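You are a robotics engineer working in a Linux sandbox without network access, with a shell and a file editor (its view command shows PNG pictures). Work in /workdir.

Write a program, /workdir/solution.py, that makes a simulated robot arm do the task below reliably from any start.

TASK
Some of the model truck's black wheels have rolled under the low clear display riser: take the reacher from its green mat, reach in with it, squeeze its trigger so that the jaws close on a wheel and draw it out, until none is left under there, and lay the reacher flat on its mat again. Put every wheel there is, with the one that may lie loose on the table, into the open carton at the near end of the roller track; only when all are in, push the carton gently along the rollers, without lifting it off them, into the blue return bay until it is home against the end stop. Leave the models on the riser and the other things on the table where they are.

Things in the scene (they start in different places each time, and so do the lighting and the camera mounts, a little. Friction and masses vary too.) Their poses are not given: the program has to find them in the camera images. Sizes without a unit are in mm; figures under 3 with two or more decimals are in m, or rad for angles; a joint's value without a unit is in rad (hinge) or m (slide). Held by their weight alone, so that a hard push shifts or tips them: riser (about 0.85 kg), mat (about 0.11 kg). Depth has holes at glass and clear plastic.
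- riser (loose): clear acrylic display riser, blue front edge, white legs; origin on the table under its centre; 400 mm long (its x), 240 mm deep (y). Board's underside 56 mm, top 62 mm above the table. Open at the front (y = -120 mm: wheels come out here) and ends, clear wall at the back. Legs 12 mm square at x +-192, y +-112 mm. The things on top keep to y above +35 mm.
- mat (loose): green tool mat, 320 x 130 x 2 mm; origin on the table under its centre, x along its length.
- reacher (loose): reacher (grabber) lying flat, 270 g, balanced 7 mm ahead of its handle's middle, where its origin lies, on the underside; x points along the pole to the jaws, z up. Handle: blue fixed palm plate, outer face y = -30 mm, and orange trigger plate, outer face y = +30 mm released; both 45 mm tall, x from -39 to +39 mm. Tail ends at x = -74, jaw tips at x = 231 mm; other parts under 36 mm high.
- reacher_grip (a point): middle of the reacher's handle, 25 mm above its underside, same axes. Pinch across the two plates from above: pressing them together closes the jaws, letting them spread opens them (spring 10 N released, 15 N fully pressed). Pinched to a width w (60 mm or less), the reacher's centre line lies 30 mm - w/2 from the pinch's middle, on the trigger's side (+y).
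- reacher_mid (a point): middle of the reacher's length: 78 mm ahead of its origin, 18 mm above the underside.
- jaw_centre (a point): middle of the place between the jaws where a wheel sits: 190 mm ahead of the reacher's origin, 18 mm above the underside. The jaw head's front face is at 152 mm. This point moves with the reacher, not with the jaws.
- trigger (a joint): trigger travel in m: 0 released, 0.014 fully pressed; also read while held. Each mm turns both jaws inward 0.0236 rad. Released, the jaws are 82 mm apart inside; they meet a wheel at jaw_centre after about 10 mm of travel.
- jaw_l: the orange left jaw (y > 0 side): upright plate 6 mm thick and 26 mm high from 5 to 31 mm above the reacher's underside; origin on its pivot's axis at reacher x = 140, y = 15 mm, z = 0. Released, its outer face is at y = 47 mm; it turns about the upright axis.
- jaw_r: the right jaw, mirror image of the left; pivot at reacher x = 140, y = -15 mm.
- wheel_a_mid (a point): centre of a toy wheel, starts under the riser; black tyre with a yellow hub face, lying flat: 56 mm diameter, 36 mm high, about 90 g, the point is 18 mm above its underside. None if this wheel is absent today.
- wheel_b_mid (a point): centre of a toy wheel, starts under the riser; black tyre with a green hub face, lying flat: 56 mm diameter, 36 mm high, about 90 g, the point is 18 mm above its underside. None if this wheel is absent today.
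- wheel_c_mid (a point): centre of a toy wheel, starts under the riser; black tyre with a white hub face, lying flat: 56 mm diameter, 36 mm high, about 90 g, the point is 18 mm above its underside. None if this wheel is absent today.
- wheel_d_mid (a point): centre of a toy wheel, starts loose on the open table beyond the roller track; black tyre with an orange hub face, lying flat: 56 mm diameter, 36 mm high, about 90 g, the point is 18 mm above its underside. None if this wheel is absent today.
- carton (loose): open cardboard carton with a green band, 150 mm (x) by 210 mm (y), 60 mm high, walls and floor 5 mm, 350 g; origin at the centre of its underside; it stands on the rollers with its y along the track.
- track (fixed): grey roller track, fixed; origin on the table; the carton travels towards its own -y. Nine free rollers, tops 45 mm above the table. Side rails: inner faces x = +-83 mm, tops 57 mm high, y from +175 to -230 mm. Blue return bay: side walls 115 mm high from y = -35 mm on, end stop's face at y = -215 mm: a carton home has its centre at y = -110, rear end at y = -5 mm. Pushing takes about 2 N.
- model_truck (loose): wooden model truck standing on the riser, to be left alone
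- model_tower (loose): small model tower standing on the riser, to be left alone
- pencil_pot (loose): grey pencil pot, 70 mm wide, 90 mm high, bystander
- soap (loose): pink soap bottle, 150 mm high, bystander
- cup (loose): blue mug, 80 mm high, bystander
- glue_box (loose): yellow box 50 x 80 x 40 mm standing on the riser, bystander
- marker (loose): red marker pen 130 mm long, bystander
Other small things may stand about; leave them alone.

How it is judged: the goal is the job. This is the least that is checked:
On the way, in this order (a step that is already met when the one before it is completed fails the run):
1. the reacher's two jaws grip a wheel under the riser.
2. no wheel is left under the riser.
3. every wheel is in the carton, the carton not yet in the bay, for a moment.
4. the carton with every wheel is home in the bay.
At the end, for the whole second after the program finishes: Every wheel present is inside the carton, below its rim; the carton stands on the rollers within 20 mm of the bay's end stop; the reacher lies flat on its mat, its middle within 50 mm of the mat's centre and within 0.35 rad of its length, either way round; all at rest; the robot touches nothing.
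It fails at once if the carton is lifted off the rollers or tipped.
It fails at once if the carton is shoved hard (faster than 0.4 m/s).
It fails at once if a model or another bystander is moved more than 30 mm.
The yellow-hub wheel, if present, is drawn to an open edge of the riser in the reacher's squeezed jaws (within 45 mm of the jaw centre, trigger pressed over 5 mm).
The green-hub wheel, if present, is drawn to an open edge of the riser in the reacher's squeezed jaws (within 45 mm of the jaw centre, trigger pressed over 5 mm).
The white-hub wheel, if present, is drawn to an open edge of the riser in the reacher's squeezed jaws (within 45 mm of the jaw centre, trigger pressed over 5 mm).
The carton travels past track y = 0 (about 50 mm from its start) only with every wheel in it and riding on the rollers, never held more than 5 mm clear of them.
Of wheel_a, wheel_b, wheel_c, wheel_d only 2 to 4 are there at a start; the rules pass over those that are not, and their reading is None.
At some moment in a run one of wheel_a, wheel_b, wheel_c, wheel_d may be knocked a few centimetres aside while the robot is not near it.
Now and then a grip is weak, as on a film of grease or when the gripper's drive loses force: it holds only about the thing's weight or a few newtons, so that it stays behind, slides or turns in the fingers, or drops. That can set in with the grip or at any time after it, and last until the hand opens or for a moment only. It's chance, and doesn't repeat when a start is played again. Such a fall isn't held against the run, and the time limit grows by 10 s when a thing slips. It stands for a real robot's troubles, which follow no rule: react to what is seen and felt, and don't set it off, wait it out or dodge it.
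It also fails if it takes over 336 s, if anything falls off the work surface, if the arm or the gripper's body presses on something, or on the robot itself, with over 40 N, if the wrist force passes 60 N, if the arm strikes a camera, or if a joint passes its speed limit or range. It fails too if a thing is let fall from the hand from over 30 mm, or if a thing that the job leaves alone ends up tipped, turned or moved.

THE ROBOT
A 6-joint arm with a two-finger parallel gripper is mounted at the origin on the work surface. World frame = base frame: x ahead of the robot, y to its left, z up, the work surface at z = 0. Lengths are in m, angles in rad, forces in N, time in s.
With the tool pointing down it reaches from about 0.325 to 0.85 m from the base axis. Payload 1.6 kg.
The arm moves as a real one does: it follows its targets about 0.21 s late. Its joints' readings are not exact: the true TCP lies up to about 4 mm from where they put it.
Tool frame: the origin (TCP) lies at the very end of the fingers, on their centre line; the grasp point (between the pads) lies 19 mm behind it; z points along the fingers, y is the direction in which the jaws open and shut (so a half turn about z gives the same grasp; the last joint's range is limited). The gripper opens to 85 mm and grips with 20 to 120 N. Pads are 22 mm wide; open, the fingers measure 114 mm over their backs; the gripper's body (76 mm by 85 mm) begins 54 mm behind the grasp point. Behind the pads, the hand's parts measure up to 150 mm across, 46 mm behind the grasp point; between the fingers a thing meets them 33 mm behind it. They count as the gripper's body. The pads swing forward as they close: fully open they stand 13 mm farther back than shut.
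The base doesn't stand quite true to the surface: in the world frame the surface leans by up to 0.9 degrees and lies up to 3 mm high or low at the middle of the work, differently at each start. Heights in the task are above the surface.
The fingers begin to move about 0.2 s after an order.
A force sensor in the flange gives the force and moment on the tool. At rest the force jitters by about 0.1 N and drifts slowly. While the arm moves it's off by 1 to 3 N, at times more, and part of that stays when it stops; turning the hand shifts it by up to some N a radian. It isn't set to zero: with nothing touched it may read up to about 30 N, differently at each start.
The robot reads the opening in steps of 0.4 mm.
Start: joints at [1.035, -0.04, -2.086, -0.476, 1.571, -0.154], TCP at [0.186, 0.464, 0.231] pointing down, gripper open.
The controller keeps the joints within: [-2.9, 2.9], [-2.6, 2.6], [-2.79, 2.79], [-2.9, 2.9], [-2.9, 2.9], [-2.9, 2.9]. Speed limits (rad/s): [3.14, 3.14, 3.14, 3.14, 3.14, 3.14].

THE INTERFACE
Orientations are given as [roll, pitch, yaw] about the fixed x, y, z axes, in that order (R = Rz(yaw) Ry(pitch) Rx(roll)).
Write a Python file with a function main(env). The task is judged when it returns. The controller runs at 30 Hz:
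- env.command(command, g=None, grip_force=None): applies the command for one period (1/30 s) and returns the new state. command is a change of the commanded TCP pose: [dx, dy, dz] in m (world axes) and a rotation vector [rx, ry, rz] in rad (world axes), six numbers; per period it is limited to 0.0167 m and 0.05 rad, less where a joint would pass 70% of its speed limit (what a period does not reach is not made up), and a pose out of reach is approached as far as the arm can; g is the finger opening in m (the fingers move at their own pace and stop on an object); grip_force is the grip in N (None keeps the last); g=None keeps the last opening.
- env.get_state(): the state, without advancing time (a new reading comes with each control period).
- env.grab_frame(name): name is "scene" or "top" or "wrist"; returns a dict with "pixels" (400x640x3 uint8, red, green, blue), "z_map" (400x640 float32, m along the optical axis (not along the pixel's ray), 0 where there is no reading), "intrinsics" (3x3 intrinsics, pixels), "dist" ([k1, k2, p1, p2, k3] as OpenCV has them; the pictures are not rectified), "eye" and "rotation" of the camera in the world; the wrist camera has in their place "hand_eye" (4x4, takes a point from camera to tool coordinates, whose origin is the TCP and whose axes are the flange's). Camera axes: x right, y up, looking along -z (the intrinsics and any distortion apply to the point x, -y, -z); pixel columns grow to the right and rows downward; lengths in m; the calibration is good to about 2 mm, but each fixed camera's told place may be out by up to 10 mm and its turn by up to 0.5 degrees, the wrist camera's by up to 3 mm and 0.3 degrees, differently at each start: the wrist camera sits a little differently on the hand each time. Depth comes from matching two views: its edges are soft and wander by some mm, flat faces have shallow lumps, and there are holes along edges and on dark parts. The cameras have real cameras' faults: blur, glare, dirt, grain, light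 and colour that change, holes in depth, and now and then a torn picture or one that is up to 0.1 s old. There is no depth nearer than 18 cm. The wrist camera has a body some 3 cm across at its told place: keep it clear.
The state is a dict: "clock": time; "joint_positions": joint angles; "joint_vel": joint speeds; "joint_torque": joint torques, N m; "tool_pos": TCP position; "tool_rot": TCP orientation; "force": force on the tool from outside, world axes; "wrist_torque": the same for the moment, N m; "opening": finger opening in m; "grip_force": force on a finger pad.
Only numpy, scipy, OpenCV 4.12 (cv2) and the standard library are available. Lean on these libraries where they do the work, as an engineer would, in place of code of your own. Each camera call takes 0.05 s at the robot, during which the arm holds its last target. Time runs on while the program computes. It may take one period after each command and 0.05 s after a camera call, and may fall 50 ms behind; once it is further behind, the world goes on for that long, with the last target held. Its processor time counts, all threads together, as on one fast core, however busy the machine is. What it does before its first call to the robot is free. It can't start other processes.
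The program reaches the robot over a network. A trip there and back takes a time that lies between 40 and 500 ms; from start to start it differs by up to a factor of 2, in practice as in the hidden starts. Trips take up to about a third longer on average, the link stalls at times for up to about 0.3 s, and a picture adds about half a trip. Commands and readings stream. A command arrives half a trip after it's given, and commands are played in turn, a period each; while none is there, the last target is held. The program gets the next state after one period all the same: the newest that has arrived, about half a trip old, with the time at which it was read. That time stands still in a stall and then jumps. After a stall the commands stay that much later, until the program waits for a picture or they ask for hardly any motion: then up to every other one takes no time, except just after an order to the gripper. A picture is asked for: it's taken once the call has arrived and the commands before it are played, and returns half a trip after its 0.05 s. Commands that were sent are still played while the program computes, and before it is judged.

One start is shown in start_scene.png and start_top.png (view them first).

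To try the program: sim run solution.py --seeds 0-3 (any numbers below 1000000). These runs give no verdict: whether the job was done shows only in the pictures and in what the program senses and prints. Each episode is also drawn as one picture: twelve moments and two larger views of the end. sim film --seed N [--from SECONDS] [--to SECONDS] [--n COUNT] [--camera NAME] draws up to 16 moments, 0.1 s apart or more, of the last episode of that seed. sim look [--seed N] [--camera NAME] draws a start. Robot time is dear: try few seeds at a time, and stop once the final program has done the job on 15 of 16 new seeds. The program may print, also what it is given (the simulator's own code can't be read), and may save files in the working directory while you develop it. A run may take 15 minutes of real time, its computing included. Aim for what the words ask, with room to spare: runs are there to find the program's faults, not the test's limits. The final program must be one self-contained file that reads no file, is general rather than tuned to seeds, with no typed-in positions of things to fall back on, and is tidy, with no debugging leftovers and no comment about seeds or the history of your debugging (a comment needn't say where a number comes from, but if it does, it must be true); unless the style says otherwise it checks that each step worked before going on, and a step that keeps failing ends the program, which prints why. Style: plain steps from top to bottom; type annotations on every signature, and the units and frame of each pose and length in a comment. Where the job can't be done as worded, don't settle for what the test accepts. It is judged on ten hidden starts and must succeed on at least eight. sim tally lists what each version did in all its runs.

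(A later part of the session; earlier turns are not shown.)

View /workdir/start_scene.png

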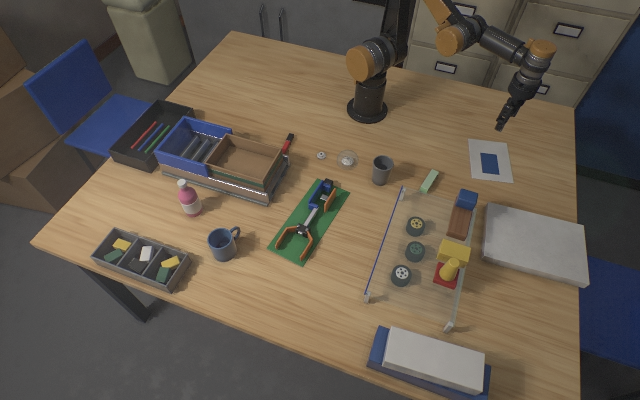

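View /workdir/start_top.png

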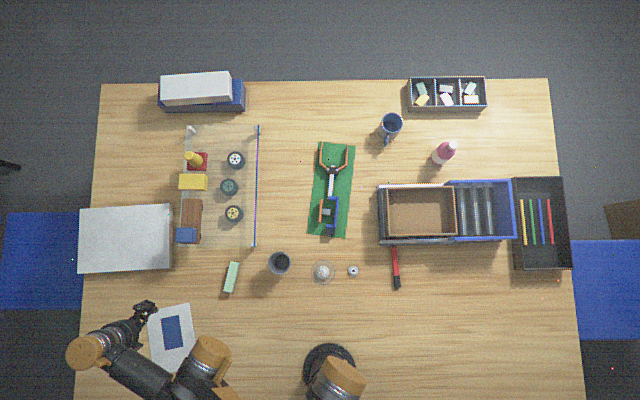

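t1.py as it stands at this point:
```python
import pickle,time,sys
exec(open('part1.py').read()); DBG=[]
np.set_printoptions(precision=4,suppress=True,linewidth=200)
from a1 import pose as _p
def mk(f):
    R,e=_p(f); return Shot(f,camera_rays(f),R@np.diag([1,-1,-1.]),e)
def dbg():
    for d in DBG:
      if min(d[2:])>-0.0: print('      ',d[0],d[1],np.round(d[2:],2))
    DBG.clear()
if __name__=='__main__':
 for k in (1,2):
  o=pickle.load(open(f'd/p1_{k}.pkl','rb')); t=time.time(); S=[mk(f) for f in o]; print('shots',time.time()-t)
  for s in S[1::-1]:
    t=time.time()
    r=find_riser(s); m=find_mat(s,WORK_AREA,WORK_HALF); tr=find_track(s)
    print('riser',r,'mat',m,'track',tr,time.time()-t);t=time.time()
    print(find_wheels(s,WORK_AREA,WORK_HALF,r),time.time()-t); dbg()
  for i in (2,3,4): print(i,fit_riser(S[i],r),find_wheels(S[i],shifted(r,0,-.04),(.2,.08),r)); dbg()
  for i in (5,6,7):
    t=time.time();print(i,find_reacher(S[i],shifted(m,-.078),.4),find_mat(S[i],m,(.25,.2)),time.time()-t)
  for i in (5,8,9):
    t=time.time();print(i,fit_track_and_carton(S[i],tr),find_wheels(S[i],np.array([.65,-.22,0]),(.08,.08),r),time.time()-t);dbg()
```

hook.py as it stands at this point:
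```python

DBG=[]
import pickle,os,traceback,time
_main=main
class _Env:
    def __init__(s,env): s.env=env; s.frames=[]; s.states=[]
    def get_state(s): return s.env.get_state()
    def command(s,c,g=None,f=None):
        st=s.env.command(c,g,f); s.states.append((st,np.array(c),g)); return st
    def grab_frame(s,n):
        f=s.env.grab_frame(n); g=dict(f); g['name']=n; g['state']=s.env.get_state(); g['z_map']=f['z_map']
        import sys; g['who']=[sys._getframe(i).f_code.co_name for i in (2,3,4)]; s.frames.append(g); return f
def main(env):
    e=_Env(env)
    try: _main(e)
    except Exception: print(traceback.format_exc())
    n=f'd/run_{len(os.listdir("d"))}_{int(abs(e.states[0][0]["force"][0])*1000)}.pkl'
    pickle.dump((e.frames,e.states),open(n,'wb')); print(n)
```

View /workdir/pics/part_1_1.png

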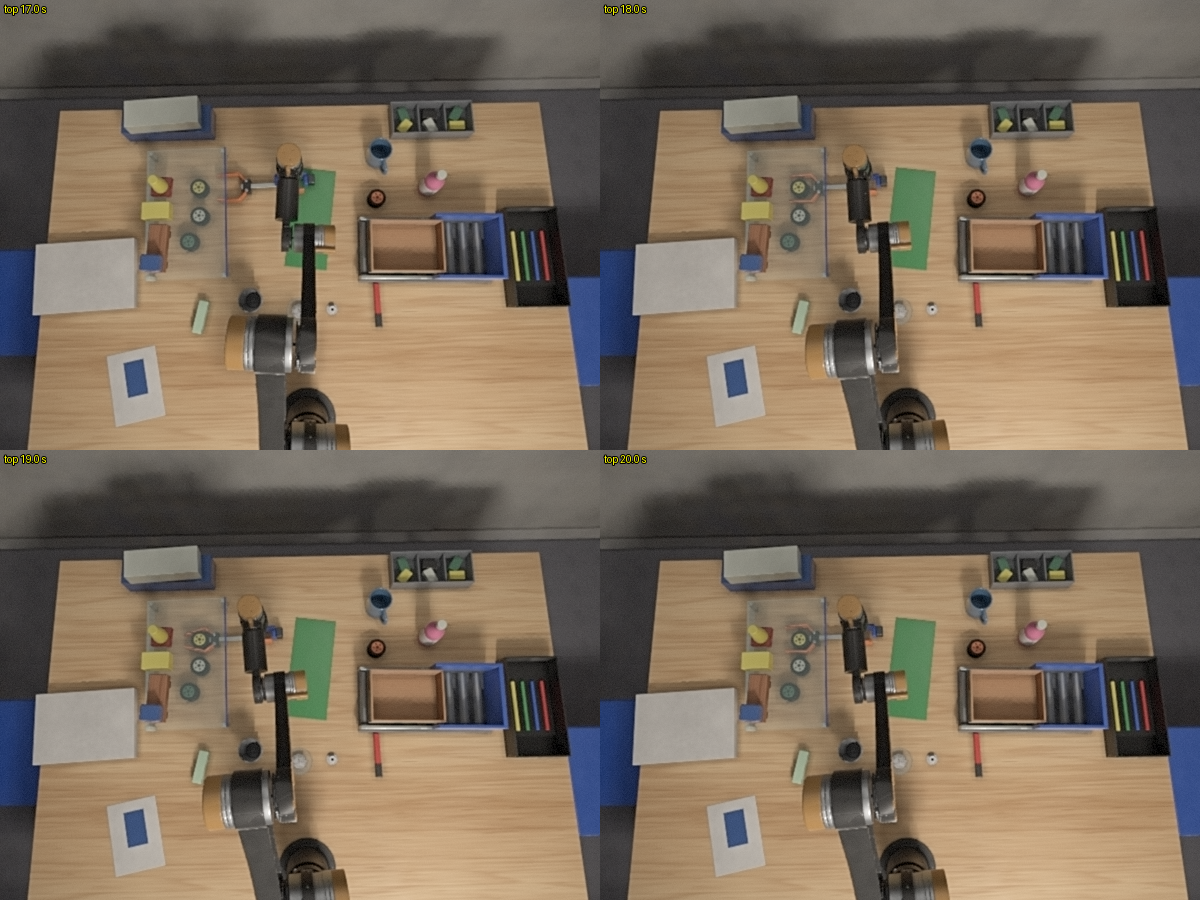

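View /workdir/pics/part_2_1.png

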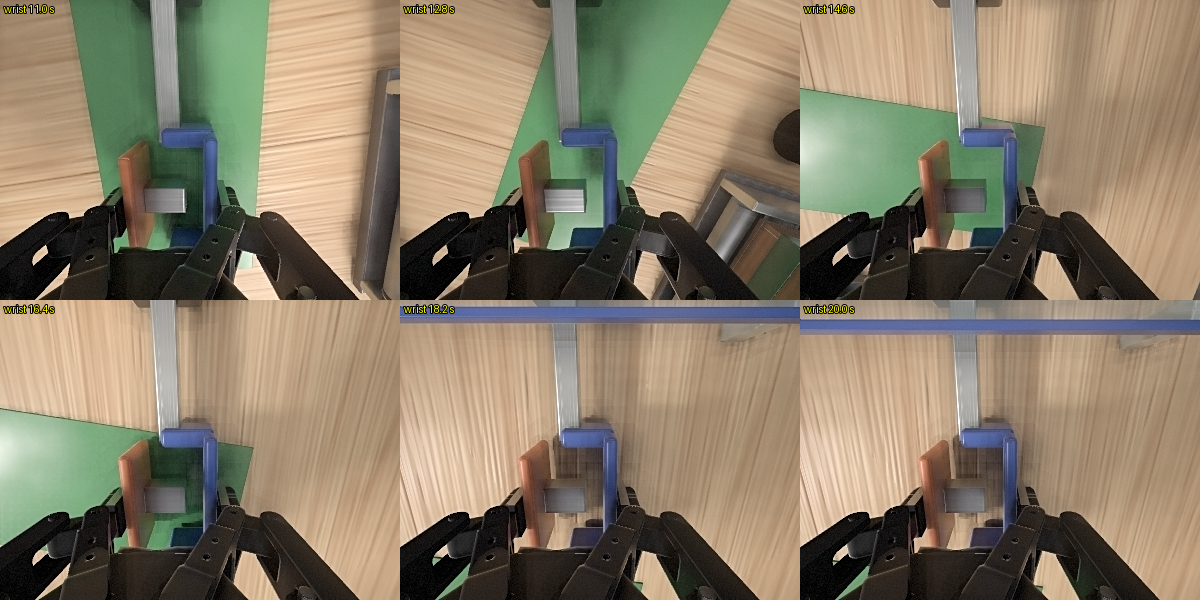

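```bash
cd /workdir; sed -i 's/st=s.env.command(c,g,f); s.states.append((st,np.array(c),g)); return st/st=s.env.command(c,g,f); s.states.append((st,np.array(c),g))\n        if st["clock"]>TLIM: raise RuntimeError("dev time limit")\n        return st/; s/^DBG=\[\]/DBG=[];TLIM=330/' hook.py
cat > exp.py <<'E'
def main(env):
    robot=Robot(env); scene=first_look(robot); survey_reacher(robot,scene); r=HeldReacher(robot,scene)
    def f(g,F):
        robot.fingers(g,F); robot.wait(.2); s=robot.state; print(round(s['clock'],1),'g',g,F,'->',round(s['opening']*1000,1),round(s['grip_force'],1),robot.force.round(1))
    f(HOLD_WIDTH,30)
    ch=choose_reach(scene); jaws=np.r_[ch[0][:2],ch[1]]
    entry=hand_for(entry_pose(scene.riser,jaws),HOLD_WIDTH)
    r.carry_to(entry); r.move(entry,HOVER_HEIGHT,.1); r.check_seat()
    for g,F in ((.04,20),(.04,30),(.04,50),(HOLD_WIDTH,30),(.056,30)): f(g,F)
    f(HOLD_WIDTH,30); r.check_seat()
    r.move(hand_for(jaws,HOLD_WIDTH),HOVER_HEIGHT,.1); robot.settle()
    for g,F in ((.04,20),(.04,30),(.04,50),(.04,20)): f(g,F)
    r.move(hand_for(entry_pose(scene.riser,jaws),.049),HOVER_HEIGHT+.001,.1); robot.settle()
    f(.04,20); robot.shoot('scene'); robot.shoot('top'); f(HOLD_WIDTH,30); r.check_seat(); print(robot.trip)
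E
cat part1.py part2.py exp.py hook.py > dev.py; time sim run dev.py --seeds 2-3
```

```text
seed 2: ran (32.59 s, 0.38 s of it while the program computed)
  peaks (forces smoothed over 0.04 s; joint_speed as a share of its limit): {'wrist_N': 7.21, 'joint_speed': 0.41}
  printed:
    [  3.3 s] wheels under the riser: 1, before it: 0
    11.2 g 0.0575 30 -> 57.9 11.2 [ -1.4  -6.5 -24.1]
    15.9 g 0.04 20 -> 45.4 27.2 [ -0.8  -4.5 -23.1]
    16.7 g 0.04 30 -> 45.4 32.7 [ -0.9  -4.4 -22.8]
    17.5 g 0.04 50 -> 44.6 58.4 [ -0.8  -4.7 -23.4]
    18.3 g 0.0575 30 -> 57.5 11.3 [ -0.6  -4.8 -22.9]
    19.1 g 0.056 30 -> 56.3 11.7 [ -0.5  -4.4 -23.1]
    19.9 g 0.0575 30 -> 57.5 11.3 [ -0.6  -4.5 -23.4]
    23.9 g 0.04 20 -> 49.3 21.2 [ -0.7  -5.5 -23. ]
    24.7 g 0.04 30 -> 48.9 35.0 [ -0.5  -5.4 -22.8]
    25.5 g 0.04 50 -> 48.1 56.3 [ -0.7  -5.2 -22.4]
    26.3 g 0.04 20 -> 48.1 56.3 [ -0.6  -5.3 -22.5]
    29.9 g 0.04 20 -> 48.1 55.8 [ -0.6  -4.8 -23.9]
    30.9 g 0.0575 30 -> 57.5 11.3 [ -0.6  -5.  -23.7]
    0.04983593750000012
    d/run_3_368.pkl
seed 3: ran (33.37 s, 0.47 s of it while the program computed)
  peaks (forces smoothed over 0.04 s; joint_speed as a share of its limit): {'wrist_N': 7.11, 'joint_speed': 0.42}
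  printed:
    [  3.2 s] wheels under the riser: 3, before it: 0
    11.2 g 0.0575 30 -> 57.9 11.2 [ 7.2 -1.1 -2.7]
    15.9 g 0.04 20 -> 45.4 27.7 [ 6.7 -0.2 -2.2]
    16.8 g 0.04 30 -> 45.4 32.5 [ 6.5 -0.3 -2. ]
    17.6 g 0.04 50 -> 44.6 58.5 [ 6.4 -0.1 -1.9]
    18.4 g 0.0575 30 -> 57.5 11.3 [ 7.1 -0.4 -1.6]
    19.3 g 0.056 30 -> 56.3 11.7 [ 7.  -0.4 -2.1]
    20.1 g 0.0575 30 -> 57.5 11.3 [ 7.   0.  -1.8]
    24.3 g 0.04 20 -> 47.7 22.1 [ 6.2 -0.1 -1.8]
    25.1 g 0.04 30 -> 47.3 34.7 [ 6.4  0.  -1.6]
    25.9 g 0.04 50 -> 46.1 56.5 [ 6.4  0.1 -0.8]
    26.8 g 0.04 20 -> 46.1 56.5 [ 6.4  0.  -1.1]
    30.5 g 0.04 20 -> 46.1 55.7 [ 7.3  0.2 -3. ]
    31.6 g 0.0575 30 -> 57.5 11.3 [ 7.2  0.2 -2.3]
    0.07296354166666519
    d/run_4_6907.pkl
seed 2 drawn, picture: /workdir/pics/film_6_2.png
seed 3 drawn, picture: /workdir/pics/film_6_3.png
2 run

real	2m20.404s
user	0m0.067s
sys	0m0.024s
```

```bash
cd /workdir; cat > t3.py <<'E'
from t1 import *
rows=[]
for n in ('d/run_3_368.pkl','d/run_4_6907.pkl'):
    F,S=pickle.load(open(n,'rb'))
    H=[f for f in F if 'handle_picture' in f['who']]
    rows.append(np.hstack([f['pixels'][100:360,180:440,::-1] for f in H]))
    B=[blueness(cv2.GaussianBlur(f['pixels'].astype(np.float32)/f['pixels'].mean(),(0,0),1.5)) for f in H]
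    rows.append(np.hstack([cv2.applyColorMap(np.clip((b[100:360,180:440]+1)/2*255,0,255).astype('uint8'),cv2.COLORMAP_TURBO) for b in B]))
    print([round(f['state']['clock'],1) for f in H])
    for s,c,g in S[240:720:6]: print(round(s['clock'],1),s['tool_pos'].round(4),s['force'].round(1),round(s['opening']*1000,1),round(s['grip_force'],1)) if n[6]=='4' else 0
cv2.imwrite('m.png',np.vstack(rows))
E
python3 t3.py
```

View /workdir/m.png

```text
[10.0, 15.1, 20.3, 31.3]
[10.0, 15.1, 20.6, 32.0]
9.1 [ 0.4857 -0.0354  0.004 ] [ 7.2 -0.4  0.2] 85.2 0.0
9.3 [ 0.4861 -0.0355  0.0039] [ 6.6 -0.9  0.5] 85.2 0.0
9.5 [ 0.4863 -0.0355  0.0039] [ 7.  -0.8  0.4] 82.9 0.0
9.7 [ 0.4869 -0.0358  0.0044] [ 4.5 -1.2 10.2] 57.9 11.9
10.1 [ 0.487  -0.0359  0.0045] [ 5.4 -1.2  7.7] 57.9 12.0
10.3 [ 0.487  -0.0359  0.0045] [ 6.8 -1.6  4.8] 57.9 11.7
10.5 [ 0.4865 -0.0355  0.0068] [ 6.1 -1.5 -2.6] 57.9 11.2
10.7 [ 0.4866 -0.0356  0.0085] [ 6.9 -1.  -2.8] 57.9 11.2
10.9 [ 0.4865 -0.0355  0.0089] [ 7.2 -1.3 -2.7] 57.9 11.2
11.1 [ 0.4864 -0.0355  0.0089] [ 7.2 -1.1 -2.8] 57.9 11.2
11.3 [ 0.4864 -0.0355  0.0089] [ 7.1 -1.1 -2.5] 57.9 11.2
11.5 [ 0.4861 -0.0354  0.0103] [ 6.4 -0.8 -4. ] 57.9 11.2
11.7 [ 0.4864 -0.0355  0.0246] [ 6.9 -1.9 -2.8] 57.9 11.2
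11.9 [ 0.4857 -0.0353  0.0419] [ 7.6 -1.  -2.3] 57.9 11.2
12.1 [ 0.4862 -0.0354  0.0475] [ 7.1 -1.8 -3. ] 57.9 11.2
12.3 [ 0.4917 -0.0367  0.0498] [ 6.8 -0.8 -1.7] 57.9 11.2
12.5 [ 0.5032 -0.0395  0.0502] [ 5.9 -1.5 -2.7] 57.9 11.2
12.7 [ 0.5218 -0.0429  0.0504] [ 7.  -0.2 -2.3] 57.9 11.2
12.9 [ 0.5467 -0.0456  0.0506] [ 6.7 -1.  -2.7] 57.9 11.2
13.1 [ 0.5762 -0.0465  0.0508] [ 6.6 -2.  -1.8] 57.9 11.2
13.3 [ 0.6074 -0.0452  0.051 ] [ 6.5 -2.5 -2.3] 57.9 11.2
13.5 [ 0.6368 -0.0409  0.0512] [ 7.8 -0.5 -2.2] 57.9 11.2
13.7 [ 0.6605 -0.0357  0.0514] [ 6.1 -0.5 -2.7] 57.9 11.2
13.9 [ 0.675  -0.0317  0.0515] [ 6.4 -0.7 -2.7] 57.9 11.2
14.1 [ 0.6794 -0.03    0.0503] [ 5.4  0.7 -1.8] 57.9 11.2
14.3 [ 0.68   -0.0294  0.0408] [ 6.3  0.4 -2.6] 57.9 11.2
14.5 [ 0.6805 -0.0292  0.024 ] [ 6.5  0.3 -2.4] 57.9 11.2
14.7 [ 0.6803 -0.0291  0.0128] [ 6.1  0.1 -2.9] 57.9 11.2
14.9 [ 0.6805 -0.0291  0.0107] [ 6.3 -0.  -2.4] 57.9 11.2
15.2 [ 0.6805 -0.0291  0.0102] [ 6.  -0.5 -2.7] 57.9 11.2
15.4 [ 0.6805 -0.0291  0.0102] [ 6.4 -0.4 -2.8] 50.8 15.5
15.6 [ 0.6805 -0.029   0.0102] [ 6.5 -0.1 -2.2] 45.4 27.7
15.8 [ 0.6805 -0.0291  0.0102] [ 7.1 -0.5 -2.5] 45.4 27.7
16.0 [ 0.6805 -0.0291  0.0102] [ 6.5 -0.3 -2.4] 45.4 32.5
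16.2 [ 0.6804 -0.0291  0.0101] [ 7.  -0.5 -1.9] 45.4 32.5
16.4 [ 0.6803 -0.0291  0.0101] [ 6.2 -0.1 -1.7] 45.4 32.5
16.6 [ 0.6804 -0.0291  0.0101] [ 6.6 -0.4 -1.9] 45.4 32.5
16.8 [ 0.6803 -0.029   0.01  ] [ 6.5 -0.4 -2. ] 45.4 32.5
17.0 [ 0.6803 -0.029   0.01  ] [ 6.4  0.  -2. ] 44.6 58.5
17.2 [ 0.6803 -0.029   0.01  ] [ 6.9 -0.3 -1.7] 44.6 58.5
17.4 [ 0.6803 -0.029   0.01  ] [ 6.4 -0.2 -1.7] 44.6 58.5
17.6 [ 0.6803 -0.0291  0.01  ] [ 6.8 -0.5 -1.9] 44.6 58.5
17.8 [ 0.6803 -0.029   0.01  ] [ 6.3 -0.2 -1.7] 44.6 58.5
18.0 [ 0.6802 -0.029   0.01  ] [ 6.3 -0.3 -1.9] 57.5 11.3
18.2 [ 0.6802 -0.029   0.01  ] [ 6.7 -0.5 -1.9] 57.5 11.3
18.4 [ 0.6802 -0.029   0.01  ] [ 7.3 -0.6 -1.6] 57.5 11.3
18.6 [ 0.6802 -0.029   0.01  ] [ 7.3 -0.8 -2. ] 57.5 11.3
18.8 [ 0.6802 -0.029   0.01  ] [ 7.7 -0.5 -2.2] 56.3 11.7
19.0 [ 0.6802 -0.0291  0.0099] [ 7.  -0.6 -1.6] 56.3 11.7
19.2 [ 0.6802 -0.029   0.0099] [ 6.6 -0.4 -2.3] 56.3 11.7
19.4 [ 0.6802 -0.0291  0.01  ] [ 7.  -0.7 -1.7] 56.3 11.7
19.6 [ 0.6802 -0.029   0.0099] [ 7.1 -0.4 -2.1] 57.5 11.3
19.8 [ 0.6803 -0.029   0.01  ] [ 7.1 -0.3 -2.1] 57.5 11.3
20.0 [ 0.6803 -0.0291  0.01  ] [ 7.1 -0.1 -1.9] 57.5 11.3
20.2 [ 0.6803 -0.029   0.01  ] [ 7.   0.  -1.7] 57.5 11.3
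20.6 [ 0.6802 -0.029   0.01  ] [ 7.2 -0.  -2. ] 57.5 11.3
20.8 [ 0.6803 -0.029   0.01  ] [ 7.  -0.4 -2.4] 57.5 11.3
21.0 [ 0.6803 -0.0268  0.01  ] [ 6.6  0.1 -2.4] 57.5 11.3
21.2 [ 0.6804 -0.0198  0.0098] [ 7.1  0.5 -2.3] 57.5 11.3
21.4 [ 0.6806 -0.0072  0.0098] [ 6.5 -0.3 -1.9] 57.5 11.3
21.6 [0.6806 0.0084 0.0098] [ 5.8 -0.3 -2. ] 57.5 11.3
21.8 [0.681  0.0261 0.0099] [ 7.   0.  -1.9] 57.5 11.3
22.0 [0.6818 0.0453 0.0101] [ 6.6  0.4 -4. ] 57.5 11.3
22.2 [0.6823 0.065  0.0102] [ 6.6  0.  -1.9] 57.5 11.3
22.4 [0.6825 0.0851 0.0102] [ 5.8  1.  -2.8] 57.5 11.3
22.6 [0.683  0.1018 0.0103] [ 6.7 -0.6 -2. ] 57.5 11.3
22.8 [0.6834 0.116  0.0103] [ 7.   0.9 -2.4] 57.5 11.3
23.0 [0.6836 0.1271 0.0103] [ 7.1 -0.5 -2.5] 57.5 11.3
23.2 [0.6837 0.1337 0.0104] [ 6.8  0.7 -2.7] 57.5 11.3
23.4 [0.6837 0.1355 0.0103] [ 7.3 -0.3 -2.2] 57.5 11.3
23.6 [0.6838 0.1355 0.0103] [ 7.  -0.3 -2.9] 57.5 11.3
23.8 [0.6837 0.1359 0.0103] [ 5.4  0.6 -3. ] 48.5 20.9
24.0 [0.6837 0.1363 0.0103] [ 6.2 -0.1 -1.6] 47.7 22.1
24.2 [0.6837 0.1363 0.0103] [ 6.4  0.1 -1.8] 47.7 22.1
24.4 [0.6838 0.1364 0.0103] [ 6.7  0.3 -1.9] 47.3 34.7
24.6 [0.6838 0.1364 0.0104] [ 6.5 -0.2 -1.3] 47.3 34.7
24.8 [0.6837 0.1364 0.0103] [ 6.  -0.2 -1.4] 47.3 34.7
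25.0 [0.6837 0.1363 0.0103] [ 6.1  0.1 -1.8] 47.3 34.7
25.2 [0.6838 0.1364 0.0104] [ 6.3  0.  -1.6] 46.1 56.5
25.4 [0.6838 0.1364 0.0104] [ 6.4  0.1 -1.1] 46.1 56.5
```

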